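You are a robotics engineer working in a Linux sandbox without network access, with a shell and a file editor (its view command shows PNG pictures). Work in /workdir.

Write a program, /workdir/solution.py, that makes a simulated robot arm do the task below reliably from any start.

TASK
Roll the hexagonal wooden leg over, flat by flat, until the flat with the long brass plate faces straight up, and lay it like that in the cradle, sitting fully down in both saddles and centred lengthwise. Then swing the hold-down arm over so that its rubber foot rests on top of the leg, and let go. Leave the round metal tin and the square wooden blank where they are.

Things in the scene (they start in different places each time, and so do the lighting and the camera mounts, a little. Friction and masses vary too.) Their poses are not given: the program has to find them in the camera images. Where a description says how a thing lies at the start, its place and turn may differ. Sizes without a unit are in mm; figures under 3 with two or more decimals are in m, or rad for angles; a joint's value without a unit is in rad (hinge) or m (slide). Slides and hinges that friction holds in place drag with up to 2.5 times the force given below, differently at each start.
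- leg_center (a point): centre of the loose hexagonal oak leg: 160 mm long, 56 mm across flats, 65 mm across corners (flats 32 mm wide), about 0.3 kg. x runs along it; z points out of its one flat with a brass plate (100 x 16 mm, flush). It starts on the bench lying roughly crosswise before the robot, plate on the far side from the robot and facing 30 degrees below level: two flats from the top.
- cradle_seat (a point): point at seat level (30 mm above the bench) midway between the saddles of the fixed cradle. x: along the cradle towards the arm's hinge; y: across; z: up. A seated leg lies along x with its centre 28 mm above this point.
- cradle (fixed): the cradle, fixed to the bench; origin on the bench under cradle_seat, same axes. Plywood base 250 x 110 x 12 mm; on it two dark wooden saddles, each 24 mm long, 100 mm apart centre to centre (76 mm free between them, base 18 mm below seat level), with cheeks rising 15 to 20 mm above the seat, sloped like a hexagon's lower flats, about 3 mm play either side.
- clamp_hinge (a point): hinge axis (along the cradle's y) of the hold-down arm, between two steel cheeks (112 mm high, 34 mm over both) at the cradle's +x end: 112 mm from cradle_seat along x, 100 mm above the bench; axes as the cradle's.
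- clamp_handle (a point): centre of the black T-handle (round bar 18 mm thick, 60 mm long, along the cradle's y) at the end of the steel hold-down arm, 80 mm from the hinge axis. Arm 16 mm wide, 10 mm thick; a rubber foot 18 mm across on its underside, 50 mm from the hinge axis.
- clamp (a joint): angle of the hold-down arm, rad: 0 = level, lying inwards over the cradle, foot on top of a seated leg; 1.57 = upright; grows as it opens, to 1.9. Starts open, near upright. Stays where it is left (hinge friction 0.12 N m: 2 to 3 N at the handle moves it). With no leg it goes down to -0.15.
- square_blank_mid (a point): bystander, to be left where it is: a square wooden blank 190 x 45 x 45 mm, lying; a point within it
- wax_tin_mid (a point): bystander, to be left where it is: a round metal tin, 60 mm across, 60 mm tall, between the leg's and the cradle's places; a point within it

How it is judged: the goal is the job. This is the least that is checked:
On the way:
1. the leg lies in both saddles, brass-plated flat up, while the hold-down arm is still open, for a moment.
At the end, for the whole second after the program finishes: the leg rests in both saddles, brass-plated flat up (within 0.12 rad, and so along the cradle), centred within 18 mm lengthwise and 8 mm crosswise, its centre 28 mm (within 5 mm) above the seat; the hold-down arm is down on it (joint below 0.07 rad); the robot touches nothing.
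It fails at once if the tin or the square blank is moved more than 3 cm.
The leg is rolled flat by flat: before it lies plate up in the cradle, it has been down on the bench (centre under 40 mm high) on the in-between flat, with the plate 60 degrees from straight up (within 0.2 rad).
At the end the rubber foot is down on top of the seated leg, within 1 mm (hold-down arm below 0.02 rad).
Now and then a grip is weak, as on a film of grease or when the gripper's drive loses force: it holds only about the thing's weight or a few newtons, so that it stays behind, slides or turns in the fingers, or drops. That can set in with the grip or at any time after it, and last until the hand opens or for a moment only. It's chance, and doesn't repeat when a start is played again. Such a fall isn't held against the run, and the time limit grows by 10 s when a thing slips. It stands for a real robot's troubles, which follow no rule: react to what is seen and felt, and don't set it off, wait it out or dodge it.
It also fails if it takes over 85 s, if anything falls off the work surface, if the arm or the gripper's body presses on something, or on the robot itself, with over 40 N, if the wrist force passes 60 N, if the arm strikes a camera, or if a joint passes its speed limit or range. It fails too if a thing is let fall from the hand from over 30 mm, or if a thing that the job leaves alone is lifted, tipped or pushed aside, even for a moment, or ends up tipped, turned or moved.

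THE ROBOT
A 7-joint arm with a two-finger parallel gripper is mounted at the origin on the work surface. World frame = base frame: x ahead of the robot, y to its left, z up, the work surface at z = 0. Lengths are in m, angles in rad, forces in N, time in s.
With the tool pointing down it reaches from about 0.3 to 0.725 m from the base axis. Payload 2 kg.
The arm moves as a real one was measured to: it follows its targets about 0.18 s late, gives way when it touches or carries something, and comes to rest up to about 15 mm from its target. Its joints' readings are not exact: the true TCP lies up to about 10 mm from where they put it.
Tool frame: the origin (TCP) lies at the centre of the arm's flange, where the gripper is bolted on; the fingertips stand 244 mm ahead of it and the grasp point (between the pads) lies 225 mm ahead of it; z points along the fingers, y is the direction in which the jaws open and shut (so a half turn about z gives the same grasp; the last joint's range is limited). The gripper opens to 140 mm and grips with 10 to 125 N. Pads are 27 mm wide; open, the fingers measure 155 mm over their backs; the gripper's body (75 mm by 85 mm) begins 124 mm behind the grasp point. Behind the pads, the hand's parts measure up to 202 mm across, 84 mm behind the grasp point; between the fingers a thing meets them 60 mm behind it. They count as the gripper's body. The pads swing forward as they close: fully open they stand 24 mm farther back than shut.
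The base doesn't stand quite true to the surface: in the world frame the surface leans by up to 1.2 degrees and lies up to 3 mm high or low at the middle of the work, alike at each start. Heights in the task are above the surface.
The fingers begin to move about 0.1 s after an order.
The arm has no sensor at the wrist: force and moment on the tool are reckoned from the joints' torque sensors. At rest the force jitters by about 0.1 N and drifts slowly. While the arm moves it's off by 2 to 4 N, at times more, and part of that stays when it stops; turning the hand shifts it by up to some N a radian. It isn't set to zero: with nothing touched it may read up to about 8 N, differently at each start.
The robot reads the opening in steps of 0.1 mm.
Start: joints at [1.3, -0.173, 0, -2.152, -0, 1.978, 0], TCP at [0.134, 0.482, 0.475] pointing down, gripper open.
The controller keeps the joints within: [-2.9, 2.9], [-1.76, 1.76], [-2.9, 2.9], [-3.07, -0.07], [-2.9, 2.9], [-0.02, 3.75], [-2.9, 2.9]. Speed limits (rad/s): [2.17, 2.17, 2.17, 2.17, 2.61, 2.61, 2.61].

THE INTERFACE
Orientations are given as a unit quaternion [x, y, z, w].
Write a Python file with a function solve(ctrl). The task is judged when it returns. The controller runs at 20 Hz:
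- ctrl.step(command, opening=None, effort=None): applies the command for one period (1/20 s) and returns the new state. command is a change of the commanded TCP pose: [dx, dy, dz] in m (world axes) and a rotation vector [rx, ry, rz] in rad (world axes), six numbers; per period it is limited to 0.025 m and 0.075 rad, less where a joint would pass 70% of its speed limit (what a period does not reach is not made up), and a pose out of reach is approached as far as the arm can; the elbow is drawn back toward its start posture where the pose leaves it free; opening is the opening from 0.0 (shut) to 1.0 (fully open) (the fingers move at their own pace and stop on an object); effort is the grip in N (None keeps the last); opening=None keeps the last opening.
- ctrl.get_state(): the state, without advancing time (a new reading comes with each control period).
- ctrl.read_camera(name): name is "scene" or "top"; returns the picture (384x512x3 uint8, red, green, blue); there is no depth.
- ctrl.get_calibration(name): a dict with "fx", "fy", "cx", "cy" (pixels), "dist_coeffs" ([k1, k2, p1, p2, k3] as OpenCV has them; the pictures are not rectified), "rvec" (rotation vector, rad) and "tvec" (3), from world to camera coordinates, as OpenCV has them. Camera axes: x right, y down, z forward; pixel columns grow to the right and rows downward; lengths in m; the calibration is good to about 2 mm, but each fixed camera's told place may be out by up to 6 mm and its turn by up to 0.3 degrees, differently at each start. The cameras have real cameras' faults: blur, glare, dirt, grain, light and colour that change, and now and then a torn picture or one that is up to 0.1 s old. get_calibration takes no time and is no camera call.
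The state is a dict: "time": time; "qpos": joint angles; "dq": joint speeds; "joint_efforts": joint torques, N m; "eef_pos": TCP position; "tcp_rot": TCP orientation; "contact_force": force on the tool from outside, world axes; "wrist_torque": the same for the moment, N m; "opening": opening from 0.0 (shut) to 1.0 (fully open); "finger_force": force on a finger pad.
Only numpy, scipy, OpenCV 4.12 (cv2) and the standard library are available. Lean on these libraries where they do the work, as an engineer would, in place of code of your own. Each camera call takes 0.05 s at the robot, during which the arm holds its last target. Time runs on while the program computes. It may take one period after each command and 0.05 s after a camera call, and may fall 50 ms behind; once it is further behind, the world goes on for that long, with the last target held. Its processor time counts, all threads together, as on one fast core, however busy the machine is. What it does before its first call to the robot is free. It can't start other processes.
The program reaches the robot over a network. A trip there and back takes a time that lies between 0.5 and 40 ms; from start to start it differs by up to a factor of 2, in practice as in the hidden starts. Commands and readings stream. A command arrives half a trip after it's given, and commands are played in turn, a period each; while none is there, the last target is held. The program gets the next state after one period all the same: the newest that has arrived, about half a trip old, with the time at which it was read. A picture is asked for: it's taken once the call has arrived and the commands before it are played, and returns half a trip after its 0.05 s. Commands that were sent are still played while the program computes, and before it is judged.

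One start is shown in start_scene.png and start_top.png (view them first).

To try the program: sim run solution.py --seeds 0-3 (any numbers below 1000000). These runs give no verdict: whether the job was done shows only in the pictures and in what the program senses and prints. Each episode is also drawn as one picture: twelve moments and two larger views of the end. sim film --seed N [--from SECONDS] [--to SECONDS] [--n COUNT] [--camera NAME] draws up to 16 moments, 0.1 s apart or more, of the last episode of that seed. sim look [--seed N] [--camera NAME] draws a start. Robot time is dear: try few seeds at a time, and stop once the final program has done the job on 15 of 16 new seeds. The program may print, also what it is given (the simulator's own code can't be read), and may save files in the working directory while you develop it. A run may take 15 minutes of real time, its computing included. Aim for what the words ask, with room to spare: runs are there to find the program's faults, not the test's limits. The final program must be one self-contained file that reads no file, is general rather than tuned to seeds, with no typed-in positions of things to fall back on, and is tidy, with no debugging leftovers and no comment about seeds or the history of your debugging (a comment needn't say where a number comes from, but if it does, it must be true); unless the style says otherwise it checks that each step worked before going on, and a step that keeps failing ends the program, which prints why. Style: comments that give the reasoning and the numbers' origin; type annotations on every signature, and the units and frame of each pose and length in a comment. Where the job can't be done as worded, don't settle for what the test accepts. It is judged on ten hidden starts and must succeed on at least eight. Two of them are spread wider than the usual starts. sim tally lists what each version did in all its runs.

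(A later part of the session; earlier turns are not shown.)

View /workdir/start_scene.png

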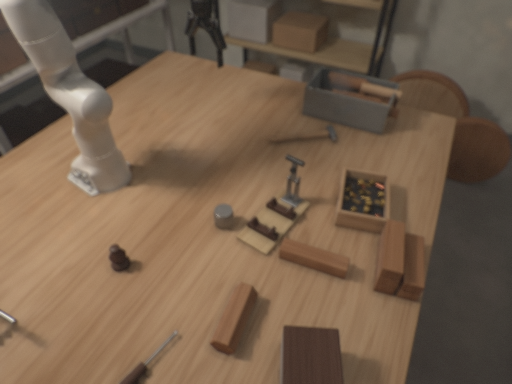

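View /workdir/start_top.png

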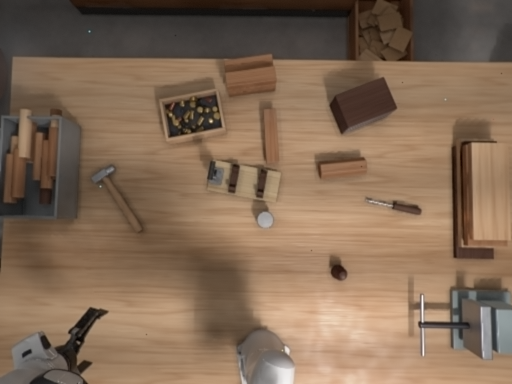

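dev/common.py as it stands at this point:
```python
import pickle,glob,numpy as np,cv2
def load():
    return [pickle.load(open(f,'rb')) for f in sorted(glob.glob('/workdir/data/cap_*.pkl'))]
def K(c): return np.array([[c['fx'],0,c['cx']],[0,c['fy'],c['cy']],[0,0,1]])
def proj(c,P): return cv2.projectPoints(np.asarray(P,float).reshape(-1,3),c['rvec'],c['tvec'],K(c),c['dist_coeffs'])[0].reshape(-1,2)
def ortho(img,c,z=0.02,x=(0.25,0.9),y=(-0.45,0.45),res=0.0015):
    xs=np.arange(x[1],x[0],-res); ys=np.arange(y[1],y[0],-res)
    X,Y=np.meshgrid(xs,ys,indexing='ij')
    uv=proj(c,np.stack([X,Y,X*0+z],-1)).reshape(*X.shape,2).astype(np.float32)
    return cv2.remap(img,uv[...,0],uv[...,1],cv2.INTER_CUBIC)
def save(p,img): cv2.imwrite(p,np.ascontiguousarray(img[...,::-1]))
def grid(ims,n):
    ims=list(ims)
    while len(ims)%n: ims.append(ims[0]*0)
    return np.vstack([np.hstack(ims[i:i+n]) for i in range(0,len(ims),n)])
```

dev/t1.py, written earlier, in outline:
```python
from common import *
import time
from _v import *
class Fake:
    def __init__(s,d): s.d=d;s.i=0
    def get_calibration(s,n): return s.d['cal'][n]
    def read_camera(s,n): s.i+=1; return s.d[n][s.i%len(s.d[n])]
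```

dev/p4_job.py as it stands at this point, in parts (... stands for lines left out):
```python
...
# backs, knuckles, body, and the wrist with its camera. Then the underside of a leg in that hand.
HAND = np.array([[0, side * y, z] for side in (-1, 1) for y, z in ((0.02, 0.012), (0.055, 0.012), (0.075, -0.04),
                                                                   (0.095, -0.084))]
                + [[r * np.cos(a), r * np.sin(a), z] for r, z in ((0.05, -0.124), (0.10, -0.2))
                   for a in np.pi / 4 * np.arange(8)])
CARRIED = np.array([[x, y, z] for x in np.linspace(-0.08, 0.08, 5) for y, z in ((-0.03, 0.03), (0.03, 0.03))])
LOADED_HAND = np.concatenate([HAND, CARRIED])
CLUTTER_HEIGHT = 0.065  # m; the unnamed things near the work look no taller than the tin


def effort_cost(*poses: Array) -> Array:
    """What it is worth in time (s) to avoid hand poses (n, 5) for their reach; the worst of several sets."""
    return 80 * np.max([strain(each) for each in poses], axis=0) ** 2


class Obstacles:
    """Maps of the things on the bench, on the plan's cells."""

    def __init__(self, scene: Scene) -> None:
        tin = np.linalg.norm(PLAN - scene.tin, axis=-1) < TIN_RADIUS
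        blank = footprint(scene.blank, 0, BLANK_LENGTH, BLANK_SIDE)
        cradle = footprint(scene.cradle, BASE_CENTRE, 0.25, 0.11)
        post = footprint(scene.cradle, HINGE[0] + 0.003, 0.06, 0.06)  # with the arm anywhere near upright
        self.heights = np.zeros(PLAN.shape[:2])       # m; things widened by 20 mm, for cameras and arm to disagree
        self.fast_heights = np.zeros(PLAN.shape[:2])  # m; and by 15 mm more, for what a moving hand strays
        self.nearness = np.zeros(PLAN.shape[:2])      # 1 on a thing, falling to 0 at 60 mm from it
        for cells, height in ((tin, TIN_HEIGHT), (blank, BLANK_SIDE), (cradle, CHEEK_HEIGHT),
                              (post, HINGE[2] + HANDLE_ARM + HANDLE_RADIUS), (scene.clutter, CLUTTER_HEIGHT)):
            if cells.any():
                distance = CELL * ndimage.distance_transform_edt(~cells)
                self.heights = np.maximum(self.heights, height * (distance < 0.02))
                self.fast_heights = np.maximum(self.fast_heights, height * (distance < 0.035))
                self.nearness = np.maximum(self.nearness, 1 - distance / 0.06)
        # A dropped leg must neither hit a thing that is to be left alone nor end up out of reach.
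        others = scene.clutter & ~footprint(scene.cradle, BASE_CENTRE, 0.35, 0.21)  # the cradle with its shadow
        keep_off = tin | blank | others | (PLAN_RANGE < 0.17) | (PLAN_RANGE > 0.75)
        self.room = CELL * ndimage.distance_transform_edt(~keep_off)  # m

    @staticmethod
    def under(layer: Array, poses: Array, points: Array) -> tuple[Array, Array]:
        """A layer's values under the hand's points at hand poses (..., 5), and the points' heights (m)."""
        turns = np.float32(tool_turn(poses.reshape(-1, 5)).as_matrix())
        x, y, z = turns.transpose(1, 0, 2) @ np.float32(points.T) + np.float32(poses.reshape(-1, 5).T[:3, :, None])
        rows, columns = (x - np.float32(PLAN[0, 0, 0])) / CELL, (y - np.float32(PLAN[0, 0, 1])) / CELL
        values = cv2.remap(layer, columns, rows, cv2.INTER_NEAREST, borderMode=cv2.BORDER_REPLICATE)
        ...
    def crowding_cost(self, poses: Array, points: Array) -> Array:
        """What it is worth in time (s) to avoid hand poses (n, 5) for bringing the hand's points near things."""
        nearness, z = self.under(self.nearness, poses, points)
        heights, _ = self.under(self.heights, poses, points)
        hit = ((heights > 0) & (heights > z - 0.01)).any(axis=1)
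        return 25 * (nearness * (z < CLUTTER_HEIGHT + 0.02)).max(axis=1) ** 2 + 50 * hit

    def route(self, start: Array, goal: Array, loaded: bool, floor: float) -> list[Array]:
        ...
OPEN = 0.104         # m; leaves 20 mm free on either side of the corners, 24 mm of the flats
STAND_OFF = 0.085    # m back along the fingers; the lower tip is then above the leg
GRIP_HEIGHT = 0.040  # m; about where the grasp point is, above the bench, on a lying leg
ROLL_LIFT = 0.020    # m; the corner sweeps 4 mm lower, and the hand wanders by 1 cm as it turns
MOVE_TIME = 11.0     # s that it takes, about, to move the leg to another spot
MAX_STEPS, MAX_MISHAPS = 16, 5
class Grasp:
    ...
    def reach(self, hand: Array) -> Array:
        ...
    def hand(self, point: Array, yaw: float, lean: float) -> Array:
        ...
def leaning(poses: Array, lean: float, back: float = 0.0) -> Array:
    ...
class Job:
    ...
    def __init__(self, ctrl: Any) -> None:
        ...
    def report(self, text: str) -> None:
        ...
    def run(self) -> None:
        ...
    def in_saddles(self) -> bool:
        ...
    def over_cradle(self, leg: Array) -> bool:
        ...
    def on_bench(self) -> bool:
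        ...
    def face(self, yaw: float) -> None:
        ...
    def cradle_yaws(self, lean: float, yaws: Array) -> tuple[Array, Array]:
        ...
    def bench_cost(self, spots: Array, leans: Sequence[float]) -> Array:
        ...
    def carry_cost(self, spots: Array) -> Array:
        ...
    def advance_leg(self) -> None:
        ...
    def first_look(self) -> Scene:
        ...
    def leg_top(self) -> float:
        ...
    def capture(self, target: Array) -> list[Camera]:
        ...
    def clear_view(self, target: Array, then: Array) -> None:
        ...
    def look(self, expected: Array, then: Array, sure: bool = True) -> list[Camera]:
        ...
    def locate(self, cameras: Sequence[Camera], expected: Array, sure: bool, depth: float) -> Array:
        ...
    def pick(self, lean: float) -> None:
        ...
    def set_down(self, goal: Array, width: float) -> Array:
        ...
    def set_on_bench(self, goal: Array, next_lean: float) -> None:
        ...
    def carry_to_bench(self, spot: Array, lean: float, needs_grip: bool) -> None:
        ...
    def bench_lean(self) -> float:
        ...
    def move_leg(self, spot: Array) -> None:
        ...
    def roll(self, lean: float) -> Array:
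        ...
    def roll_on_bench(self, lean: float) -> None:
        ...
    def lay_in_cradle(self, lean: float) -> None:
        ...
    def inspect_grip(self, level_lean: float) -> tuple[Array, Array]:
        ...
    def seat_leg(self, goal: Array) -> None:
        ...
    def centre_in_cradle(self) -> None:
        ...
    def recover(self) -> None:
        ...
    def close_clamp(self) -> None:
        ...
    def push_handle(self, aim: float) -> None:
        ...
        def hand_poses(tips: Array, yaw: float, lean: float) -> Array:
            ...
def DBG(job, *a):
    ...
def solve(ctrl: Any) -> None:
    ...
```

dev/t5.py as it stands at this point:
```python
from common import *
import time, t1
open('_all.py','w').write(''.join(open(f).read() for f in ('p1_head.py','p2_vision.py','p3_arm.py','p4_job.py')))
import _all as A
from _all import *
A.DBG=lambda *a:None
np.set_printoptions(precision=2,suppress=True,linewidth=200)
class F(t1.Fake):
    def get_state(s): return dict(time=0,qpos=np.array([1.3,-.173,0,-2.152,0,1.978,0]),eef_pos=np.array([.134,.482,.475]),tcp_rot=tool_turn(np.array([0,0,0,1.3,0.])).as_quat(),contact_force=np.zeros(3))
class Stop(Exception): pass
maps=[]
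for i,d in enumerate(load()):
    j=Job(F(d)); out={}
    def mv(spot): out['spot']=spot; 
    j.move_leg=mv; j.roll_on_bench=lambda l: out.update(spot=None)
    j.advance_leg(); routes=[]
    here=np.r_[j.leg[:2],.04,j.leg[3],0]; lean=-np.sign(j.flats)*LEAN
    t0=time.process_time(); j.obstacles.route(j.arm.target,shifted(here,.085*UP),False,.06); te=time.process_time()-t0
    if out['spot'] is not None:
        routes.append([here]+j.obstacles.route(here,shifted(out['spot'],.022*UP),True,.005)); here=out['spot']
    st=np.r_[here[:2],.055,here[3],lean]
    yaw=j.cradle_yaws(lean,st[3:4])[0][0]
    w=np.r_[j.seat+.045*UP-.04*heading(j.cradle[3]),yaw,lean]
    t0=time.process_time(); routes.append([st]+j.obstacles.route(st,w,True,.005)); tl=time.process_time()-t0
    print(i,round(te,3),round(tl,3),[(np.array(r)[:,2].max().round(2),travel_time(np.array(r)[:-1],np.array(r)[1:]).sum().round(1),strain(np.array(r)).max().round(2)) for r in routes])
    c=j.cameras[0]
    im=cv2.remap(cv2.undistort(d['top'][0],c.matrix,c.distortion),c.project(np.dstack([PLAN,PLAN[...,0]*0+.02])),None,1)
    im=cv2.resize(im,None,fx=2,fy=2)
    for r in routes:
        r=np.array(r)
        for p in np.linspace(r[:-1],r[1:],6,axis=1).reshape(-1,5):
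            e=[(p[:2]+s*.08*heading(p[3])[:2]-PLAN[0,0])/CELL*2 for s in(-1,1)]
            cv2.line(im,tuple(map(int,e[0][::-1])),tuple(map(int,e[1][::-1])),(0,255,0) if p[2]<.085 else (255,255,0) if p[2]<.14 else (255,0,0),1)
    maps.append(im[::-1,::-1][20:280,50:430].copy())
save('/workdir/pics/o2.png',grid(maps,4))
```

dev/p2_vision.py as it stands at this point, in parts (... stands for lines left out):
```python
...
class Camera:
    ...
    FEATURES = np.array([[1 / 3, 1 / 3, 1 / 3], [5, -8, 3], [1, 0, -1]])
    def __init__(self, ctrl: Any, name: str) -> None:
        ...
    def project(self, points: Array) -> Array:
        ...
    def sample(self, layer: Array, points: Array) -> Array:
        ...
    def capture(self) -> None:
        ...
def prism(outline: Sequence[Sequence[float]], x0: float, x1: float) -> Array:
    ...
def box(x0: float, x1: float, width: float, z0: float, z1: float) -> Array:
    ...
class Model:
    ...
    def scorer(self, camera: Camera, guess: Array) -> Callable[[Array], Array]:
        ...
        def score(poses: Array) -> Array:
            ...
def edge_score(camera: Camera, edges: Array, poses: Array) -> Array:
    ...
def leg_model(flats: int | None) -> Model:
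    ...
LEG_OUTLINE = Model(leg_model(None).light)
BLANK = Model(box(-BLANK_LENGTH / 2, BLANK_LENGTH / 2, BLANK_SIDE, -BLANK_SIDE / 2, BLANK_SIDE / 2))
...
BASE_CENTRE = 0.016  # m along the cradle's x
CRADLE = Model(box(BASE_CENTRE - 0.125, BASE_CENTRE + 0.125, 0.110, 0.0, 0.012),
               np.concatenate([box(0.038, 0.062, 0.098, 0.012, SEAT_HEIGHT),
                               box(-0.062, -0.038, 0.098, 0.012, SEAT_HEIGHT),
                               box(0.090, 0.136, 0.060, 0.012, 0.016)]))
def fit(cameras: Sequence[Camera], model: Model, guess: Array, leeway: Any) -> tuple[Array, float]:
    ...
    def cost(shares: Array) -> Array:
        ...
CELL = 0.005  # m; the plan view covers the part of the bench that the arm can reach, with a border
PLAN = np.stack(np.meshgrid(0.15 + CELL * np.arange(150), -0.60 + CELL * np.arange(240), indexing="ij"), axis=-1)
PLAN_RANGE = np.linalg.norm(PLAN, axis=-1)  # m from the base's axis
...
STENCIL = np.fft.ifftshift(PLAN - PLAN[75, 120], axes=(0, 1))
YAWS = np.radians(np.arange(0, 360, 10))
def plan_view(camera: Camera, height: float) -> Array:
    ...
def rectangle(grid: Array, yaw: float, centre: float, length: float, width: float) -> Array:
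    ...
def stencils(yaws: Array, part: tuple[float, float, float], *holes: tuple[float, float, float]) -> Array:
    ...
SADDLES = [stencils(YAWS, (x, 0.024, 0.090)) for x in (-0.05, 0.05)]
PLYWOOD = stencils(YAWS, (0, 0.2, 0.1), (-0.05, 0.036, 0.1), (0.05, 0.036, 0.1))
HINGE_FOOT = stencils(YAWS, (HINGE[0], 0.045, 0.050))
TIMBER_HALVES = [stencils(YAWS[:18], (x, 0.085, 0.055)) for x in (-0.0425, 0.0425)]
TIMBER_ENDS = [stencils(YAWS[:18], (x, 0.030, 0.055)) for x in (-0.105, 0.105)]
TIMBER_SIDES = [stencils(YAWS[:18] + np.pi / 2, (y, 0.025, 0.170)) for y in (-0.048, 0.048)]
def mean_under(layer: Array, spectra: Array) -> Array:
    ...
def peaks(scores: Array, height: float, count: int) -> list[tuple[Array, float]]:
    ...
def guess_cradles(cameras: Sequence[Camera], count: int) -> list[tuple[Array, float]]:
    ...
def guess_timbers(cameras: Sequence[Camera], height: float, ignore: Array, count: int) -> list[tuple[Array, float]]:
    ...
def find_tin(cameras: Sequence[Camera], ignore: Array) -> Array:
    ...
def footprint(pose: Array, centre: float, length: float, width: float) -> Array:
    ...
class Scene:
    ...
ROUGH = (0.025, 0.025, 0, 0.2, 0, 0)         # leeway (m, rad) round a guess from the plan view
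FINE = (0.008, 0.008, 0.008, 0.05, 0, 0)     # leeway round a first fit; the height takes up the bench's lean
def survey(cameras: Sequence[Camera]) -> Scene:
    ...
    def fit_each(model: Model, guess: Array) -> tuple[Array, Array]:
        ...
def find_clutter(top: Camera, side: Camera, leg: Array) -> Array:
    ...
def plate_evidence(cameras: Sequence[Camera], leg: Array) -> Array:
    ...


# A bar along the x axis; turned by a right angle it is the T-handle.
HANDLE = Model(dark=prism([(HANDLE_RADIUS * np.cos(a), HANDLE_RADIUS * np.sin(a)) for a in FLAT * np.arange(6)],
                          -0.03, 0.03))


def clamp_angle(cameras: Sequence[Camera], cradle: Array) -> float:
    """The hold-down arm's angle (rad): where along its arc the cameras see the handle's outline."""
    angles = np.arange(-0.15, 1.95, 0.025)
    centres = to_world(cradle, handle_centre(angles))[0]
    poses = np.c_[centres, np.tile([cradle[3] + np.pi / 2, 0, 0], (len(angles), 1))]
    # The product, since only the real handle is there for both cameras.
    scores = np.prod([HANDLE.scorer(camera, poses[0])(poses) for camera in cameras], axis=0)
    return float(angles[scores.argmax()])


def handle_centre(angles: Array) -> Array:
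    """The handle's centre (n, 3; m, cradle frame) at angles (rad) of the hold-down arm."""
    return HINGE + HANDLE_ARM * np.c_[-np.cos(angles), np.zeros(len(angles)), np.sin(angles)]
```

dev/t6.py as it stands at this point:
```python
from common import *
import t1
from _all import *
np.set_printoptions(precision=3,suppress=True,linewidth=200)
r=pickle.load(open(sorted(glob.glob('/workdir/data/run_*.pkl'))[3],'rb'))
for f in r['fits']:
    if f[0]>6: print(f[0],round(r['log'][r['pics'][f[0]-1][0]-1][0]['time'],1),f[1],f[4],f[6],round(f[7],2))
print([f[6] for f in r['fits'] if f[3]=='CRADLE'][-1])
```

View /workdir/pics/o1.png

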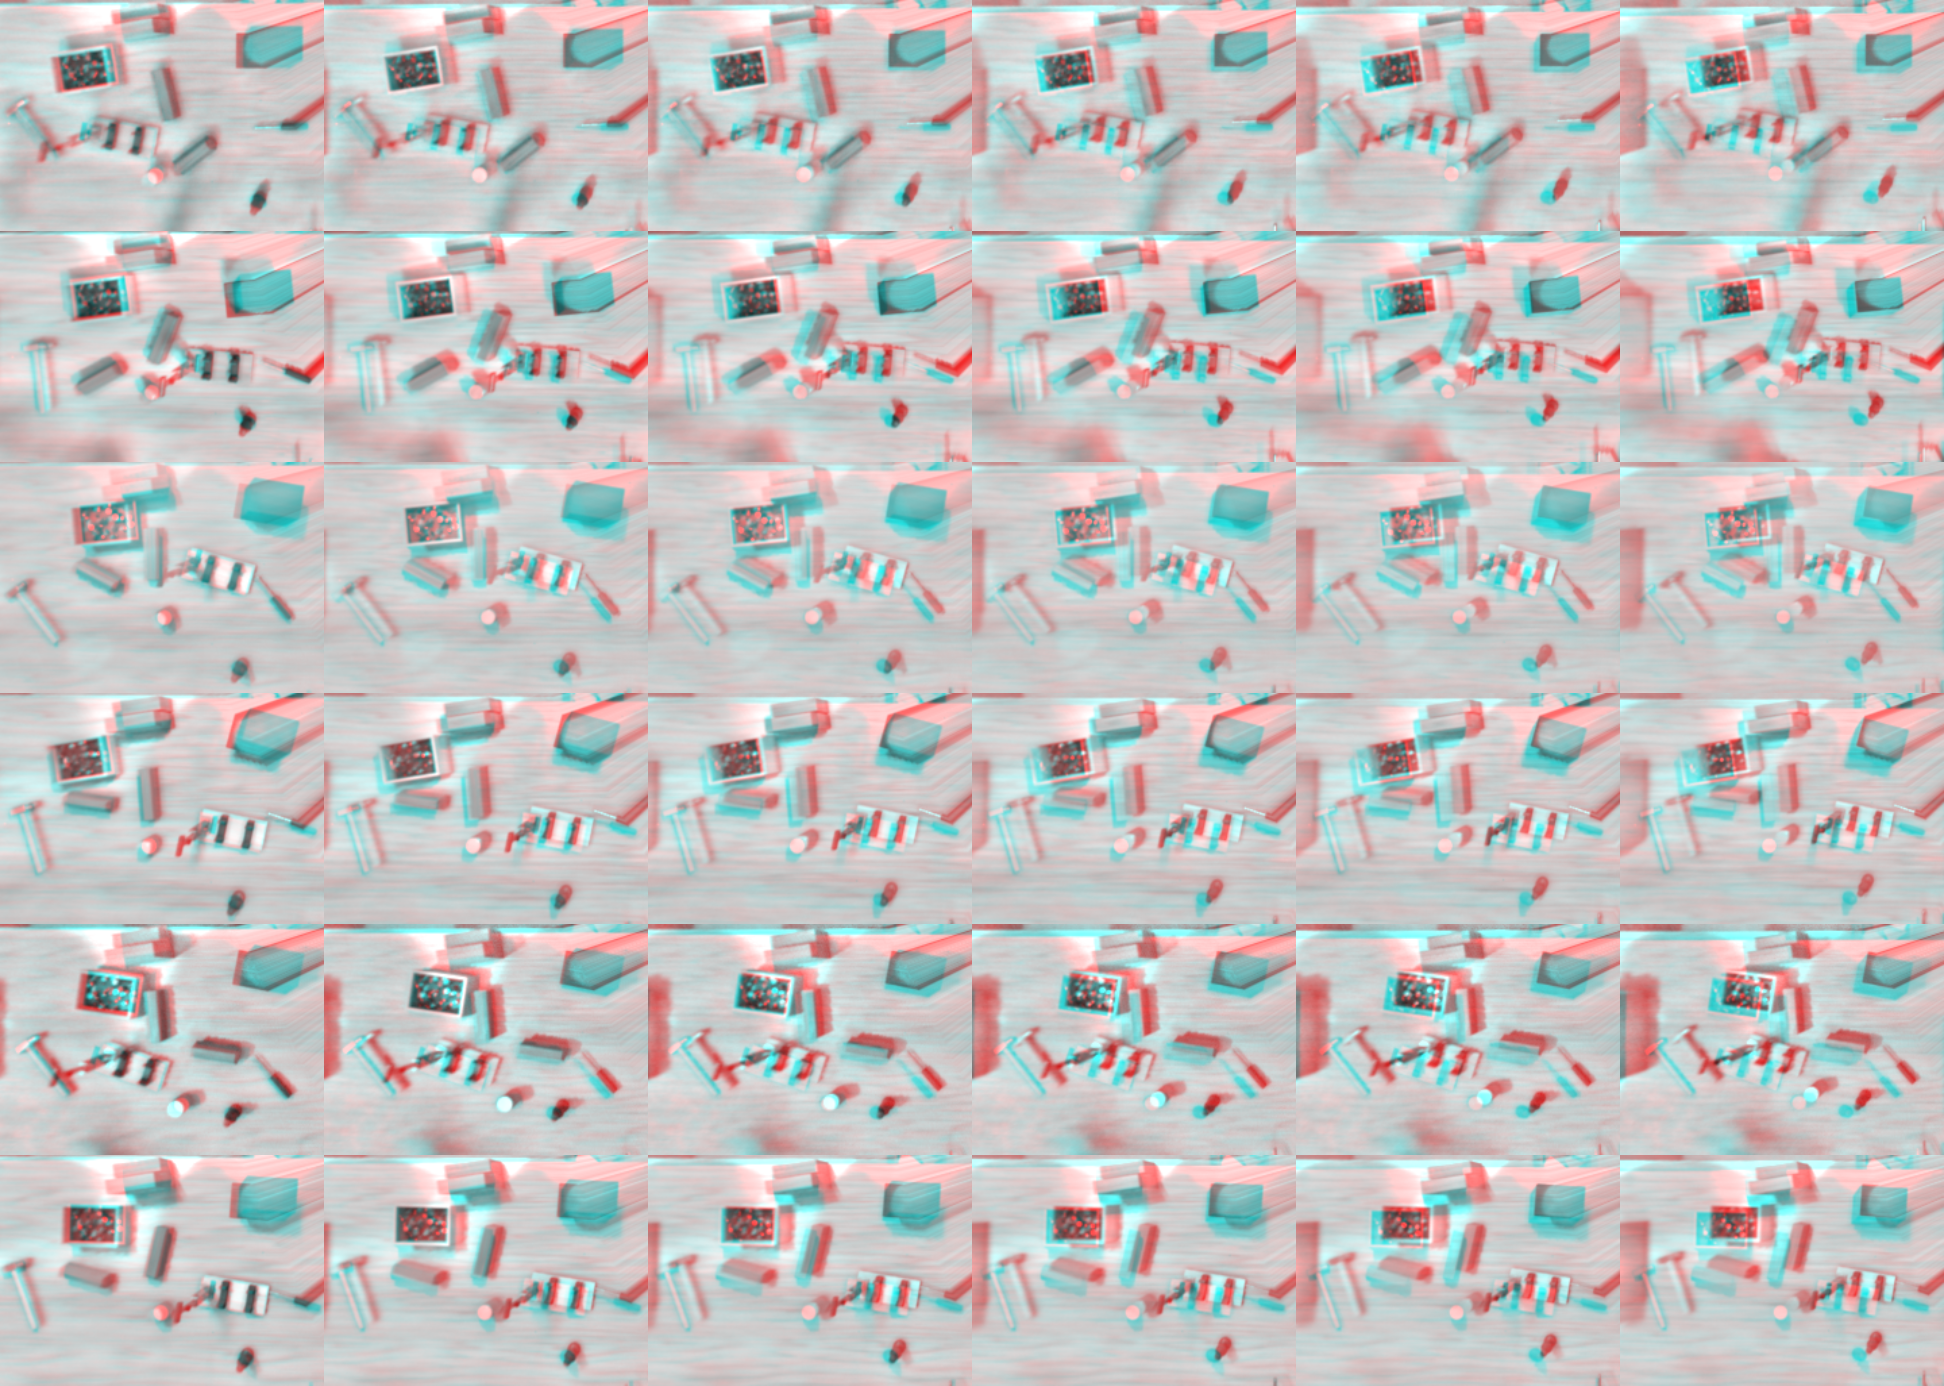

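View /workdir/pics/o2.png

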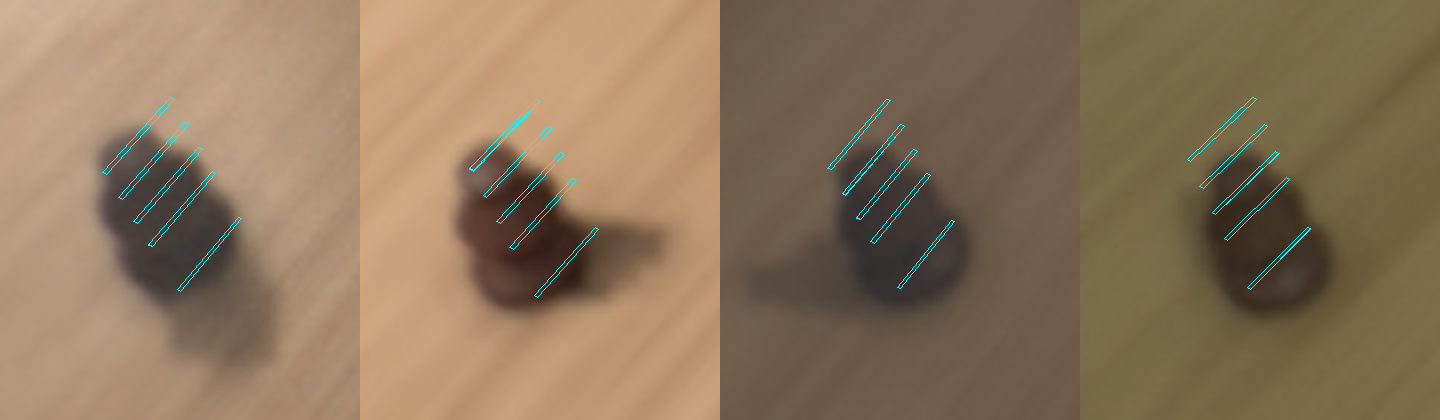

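```bash
cd /workdir/dev; cat > t14.py <<'EOF'
from common import *
import t1
from _v import *
D=load(); ims=[]
for i in (8,23):
    d=D[i]; cams=[Camera(t1.Fake(d),n) for n in('top','scene')]
    for c,crop in zip(cams,((300,50,440,170),(230,264,370,384))):
        im=cv2.undistort(np.median(d[c.name],0).astype(np.uint8),c.matrix,c.distortion)[crop[1]:crop[3],crop[0]:crop[2]]
        ims.append(cv2.resize(np.clip(im*1.8,0,255).astype(np.uint8),None,fx=5,fy=5,interpolation=cv2.INTER_CUBIC))
save('/workdir/pics/o1.png',grid(ims,2))
EOF
python3 t14.py
```

View /workdir/pics/o1.png

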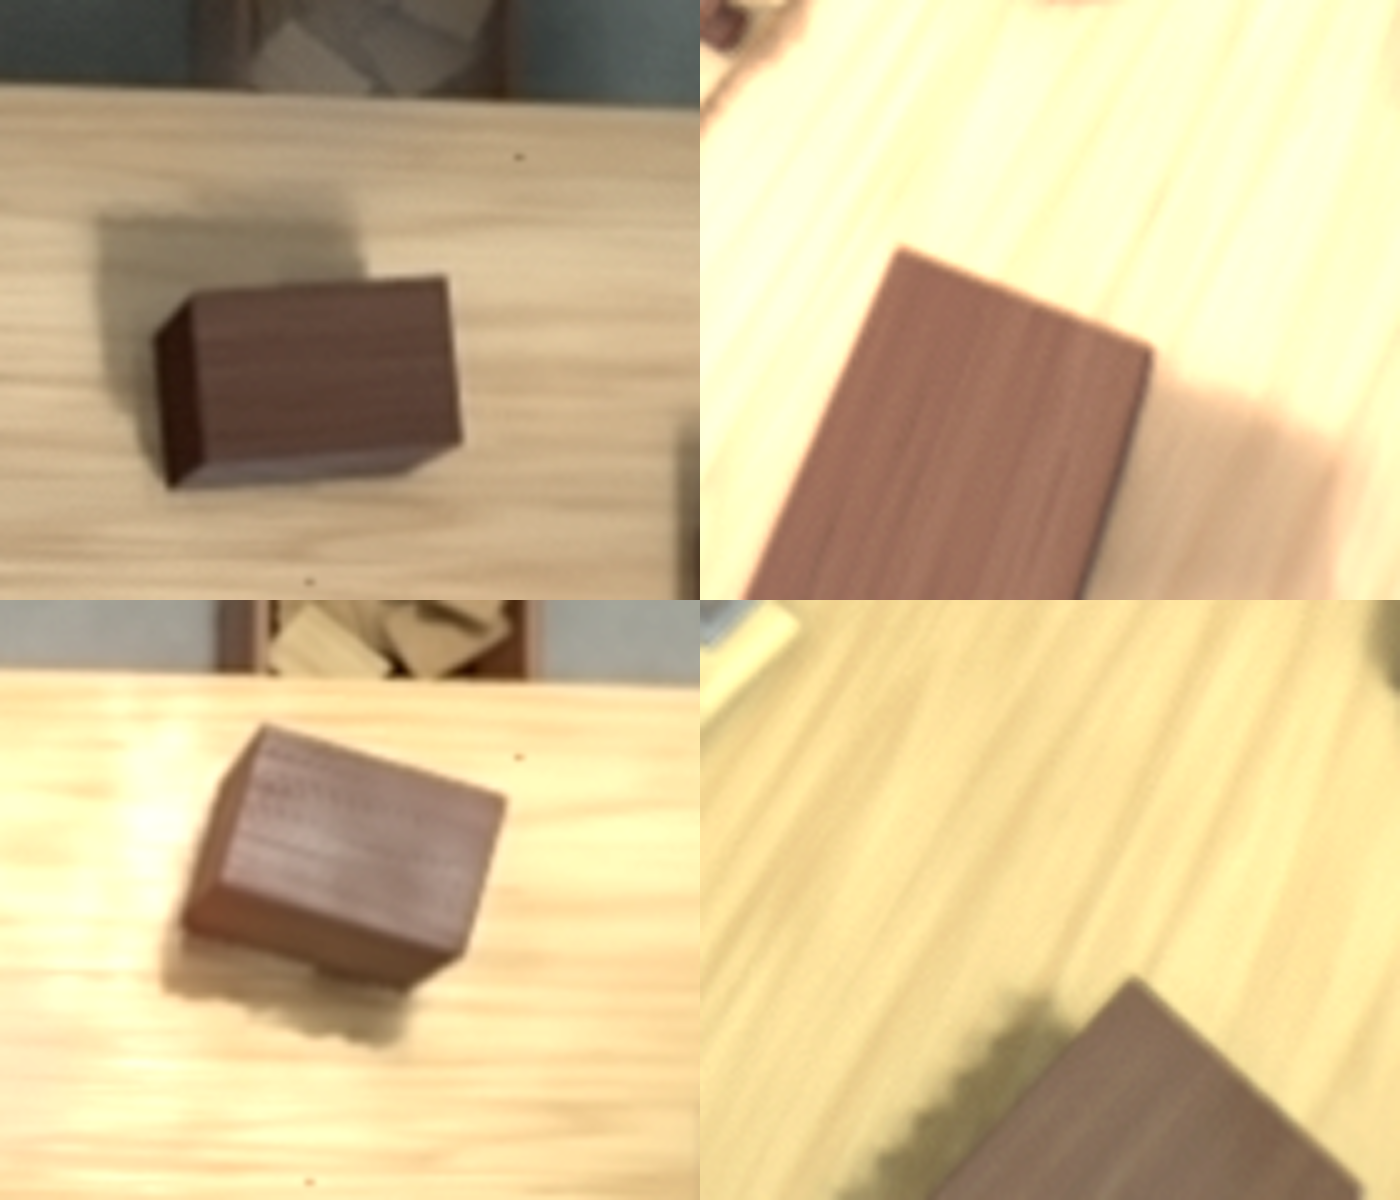

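```bash
cd /workdir/dev; python3 - <<'EOF'
from common import *
import t1
from _v import *
D=load()
for i,a,b in ((8,(341,141.4),(270,313.4)),(8,(338.4,109.2),(320.4,334)),(23,(344.4,106.6),(317,339.2))):
    cams=[Camera(t1.Fake(D[i]),n) for n in('top','scene')]
    P=[c.matrix@np.c_[c.turn,-c.turn@c.eye] for c in cams]
    X=cv2.triangulatePoints(P[0],P[1],np.array(a,float),np.array(b,float)).ravel(); print(X[:3]/X[3])
EOF
python3 - <<'EOF'
def sub(fn,pairs):
    s=open(fn).read()
    for a,b in pairs:
        assert s.count(a)==1,(fn,a,s.count(a))
        s=s.replace(a,b)
    open(fn,'w').write(s)
s=open('p4_job.py').read()
old=s[s.index("        self.heights = np.zeros"):s.index("    @staticmethod\n    def under")]
sub('p4_job.py',[(old,'''        # Clutter right beside the named things is mostly their shadow. What lies out of reach is not charted.
        beside = CELL * ndimage.distance_transform_edt(~(tin | blank | cradle)) < 0.06
        others = (scene.clutter & ~beside) | (PLAN_RANGE > 0.88)
        self.heights = np.zeros(PLAN.shape[:2])       # m; things widened by 20 mm, for cameras and arm to disagree
        self.fast_heights = np.zeros(PLAN.shape[:2])  # m; and by 15 mm more, for what a moving hand strays
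        self.nearness = np.zeros(PLAN.shape[:2])      # 1 on a thing, falling to 0 at 60 mm from it
        for cells, height in ((tin | scene.clutter, TIN_HEIGHT), (blank, BLANK_SIDE), (cradle, CHEEK_HEIGHT),
                              (post, HINGE[2] + HANDLE_ARM + HANDLE_RADIUS), (others, CLUTTER_HEIGHT)):
            distance = CELL * ndimage.distance_transform_edt(~cells)
            self.heights = np.maximum(self.heights, height * (distance < 0.02))
            self.fast_heights = np.maximum(self.fast_heights, height * (distance < 0.035))
            self.nearness = np.maximum(self.nearness, 1 - distance / 0.06)
        # A dropped leg must neither hit a thing that is to be left alone nor end up out of reach.
        keep_off = tin | blank | others | (PLAN_RANGE < 0.17) | (PLAN_RANGE > 0.75)
        self.room = CELL * ndimage.distance_transform_edt(~keep_off)  # m

'''),
("CLUTTER_HEIGHT = 0.065  # m; the unnamed things near the work look no taller than the tin","CLUTTER_HEIGHT = 0.125  # m; unnamed things within reach measured up to 0.11 m in practice pictures"),
("(nearness * (z < CLUTTER_HEIGHT + 0.02))","(nearness * (z < TIN_HEIGHT + 0.025))"),
])
s=open('p2_vision.py').read()
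old=s[s.index("    # The product, since only the real handle"):s.index("    return float(angles[scores.argmax()])")]
sub('p2_vision.py',[(old,'''    axes = to_world(poses, np.outer(np.linspace(-0.024, 0.024, 7), [1, 0, 0]))
    # A product, since only the real handle is both sharp-edged and black for both cameras.
    scores = np.ones(len(angles))
    for camera in cameras:
        brightness = np.median(camera.sample(camera.features, axes)[..., 0], axis=1)
        scores *= HANDLE.scorer(camera, poses[0])(poses) / np.maximum(brightness, 0.2) ** 2
'''),("where along its arc the cameras see the handle's outline.","where along its arc the cameras see the handle.")])
EOF
python3 t5.py | sed 's/np.float64//g' | head -40
cat > t15.py <<'EOF'
from common import *
import t1
import _all
from _all import *
src=open('p2_vision.py').read(); src=src[src.index('def clamp_angle'):src.index('def handle_centre')].replace('return float(angles[scores.argmax()])','return angles,scores').replace('def clamp_angle','def ca'); exec(src)
for fn in sorted(glob.glob('/workdir/data/old/run_*.pkl'))[-8:]+sorted(glob.glob('/workdir/data/run_*.pkl')):
    r=pickle.load(open(fn,'rb')); n=len(r['pics'])
    fr=lambda k:{n:[p[2] for p in r['pics'][k-6:k] if p[1]==n] for n in('top','scene')}
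    d=dict(cal=r['cal'],**fr(6)); cams=[Camera(t1.Fake(d),n) for n in('top','scene')]
    for c in cams: c.capture()
    s=survey(cams); a0,s0=ca(cams,s.cradle); d.update(fr(n))
    for c in cams: c.capture()
    a,sc=ca(cams,s.cradle); print('start',a0[s0.argmax()].round(2),'end',a[sc.argmax()].round(3),'margin',(sc.max()/sc[a>.35].max()).round(1),[a[ca([c],s.cradle)[1].argmax()].round(2).item() for c in cams])
EOF
python3 t15.py
```

View /workdir/pics/o2.png

```text
[ 0.753 -0.28   0.105]
[ 0.865 -0.27   0.103]
[ 0.855 -0.278  0.121]
0 0.025 0.492 [((0.11), (1.5), (0.0)), ((0.18), (3.4), (0.0))]
1 0.035 0.757 [((0.11), (1.9), (0.28)), ((0.13), (1.2), (0.14))]
2 0.035 0.492 [((0.19), (3.2), (0.03))]
3 0.042 0.683 [((0.11), (0.7), (0.0)), ((0.13), (2.1), (0.0))]
4 0.033 0.478 [((0.06), (0.6), (0.0)), ((0.13), (2.0), (0.11))]
5 0.019 0.334 [((0.06), (0.8), (0.0)), ((0.13), (2.0), (0.0))]
6 0.02 0.349 [((0.06), (0.8), (0.0)), ((0.13), (1.4), (0.11))]
7 0.033 0.431 [((0.12), (1.7), (0.14)), ((0.13), (1.1), (0.0))]
8 0.026 0.468 [((0.06), (1.0), (0.0)), ((0.18), (3.6), (0.01))]
9 0.034 0.485 [((0.06), (0.6), (0.0)), ((0.13), (1.6), (0.08))]
10 0.019 0.353 [((0.06), (0.8), (0.0)), ((0.13), (1.8), (0.0))]
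11 0.048 0.979 [((0.11), (1.0), (0.0)), ((0.19), (2.9), (0.0))]
12 0.021 0.336 [((0.11), (2.1), (0.14)), ((0.13), (1.1), (0.01))]
13 0.046 0.563 [((0.12), (1.8), (0.0)), ((0.13), (1.0), (0.03))]
14 0.044 0.565 [((0.06), (0.3), (0.0)), ((0.19), (2.9), (0.09))]
15 0.021 0.402 [((0.06), (0.3), (0.0)), ((0.13), (1.8), (0.09))]
16 0.039 0.396 [((0.06), (1.2), (0.0)), ((0.13), (1.7), (0.0))]
17 0.022 0.399 [((0.06), (0.7), (0.0)), ((0.19), (2.7), (0.0))]
18 0.02 0.577 [((0.06), (1.3), (0.0)), ((0.13), (1.1), (0.0))]
19 0.02 0.488 [((0.06), (0.9), (0.14)), ((0.13), (1.5), (0.0))]
20 0.021 0.358 [((0.13), (4.5), (0.19))]
21 0.021 0.399 [((0.16), (0.9), (0.0)), ((0.18), (3.3), (0.06))]
22 0.021 0.649 [((0.06), (0.2), (0.0)), ((0.13), (2.2), (0.0))]
23 0.025 0.62 [((0.18), (2.1), (0.0)), ((0.13), (4.1), (0.23))]
24 0.044 0.566 [((0.1), (1.7), (0.34)), ((0.13), (1.8), (0.19))]
25 0.025 0.483 [((0.18), (1.7), (0.14)), ((0.19), (2.7), (0.0))]
26 0.021 0.429 [((0.07), (1.4), (0.0)), ((0.13), (3.6), (0.03))]
27 0.02 0.389 [((0.12), (1.8), (0.14)), ((0.19), (2.0), (0.0))]
28 0.026 0.417 [((0.06), (0.9), (0.14)), ((0.13), (2.3), (0.23))]
29 0.041 0.883 [((0.18), (1.1), (0.0)), ((0.18), (2.7), (0.02))]
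30 0.023 0.405 [((0.07), (1.4), (0.09)), ((0.17), (3.4), (0.03))]
31 0.024 0.504 [((0.06), (1.4), (0.08)), ((0.16), (2.7), (0.18))]
32 0.022 0.796 [((0.18), (2.3), (0.14)), ((0.13), (1.4), (0.0))]
33 0.029 0.972 [((0.12), (2.9), (0.0)), ((0.13), (1.8), (0.03))]
34 0.036 0.386 [((0.07), (1.4), (0.14)), ((0.19), (2.7), (0.0))]
35 0.022 0.466 [((0.11), (2.4), (0.14)), ((0.13), (1.2), (0.03))]
36 0.048 0.569 [((0.11), (1.9), (0.14)), ((0.13), (1.7), (0.0))]
37 0.048 0.587 [((0.11), (2.1), (0.14)), ((0.13), (1.0), (0.05))]
38 0.033 0.489 [((0.11), (1.1), (0.0)), ((0.22), (2.7), (0.0))]
start 1.6 end 0.025 margin 15.3 [0.2, -0.05]
start 1.55 end -0.0 margin 11.6 [0.17, -0.03]
start 1.67 end -0.05 margin 66.3 [0.02, -0.05]
start 1.5 end -0.025 margin 43.4 [0.05, -0.03]
start 1.67 end -0.05 margin 56.1 [-0.15, -0.05]
start 1.5 end -0.05 margin 55.4 [-0.03, -0.05]
start 1.55 end -0.0 margin 12.0 [0.12, -0.0]
start 1.67 end -0.05 margin 55.7 [-0.0, -0.05]
start -0.15 end 0.05 margin 4.9 [0.17, -0.0]
start 1.77 end -0.0 margin 5.4 [0.15, -0.03]
start 1.52 end -0.025 margin 29.9 [0.02, -0.05]
start 1.32 end -0.075 margin 179.0 [-0.15, -0.08]
```

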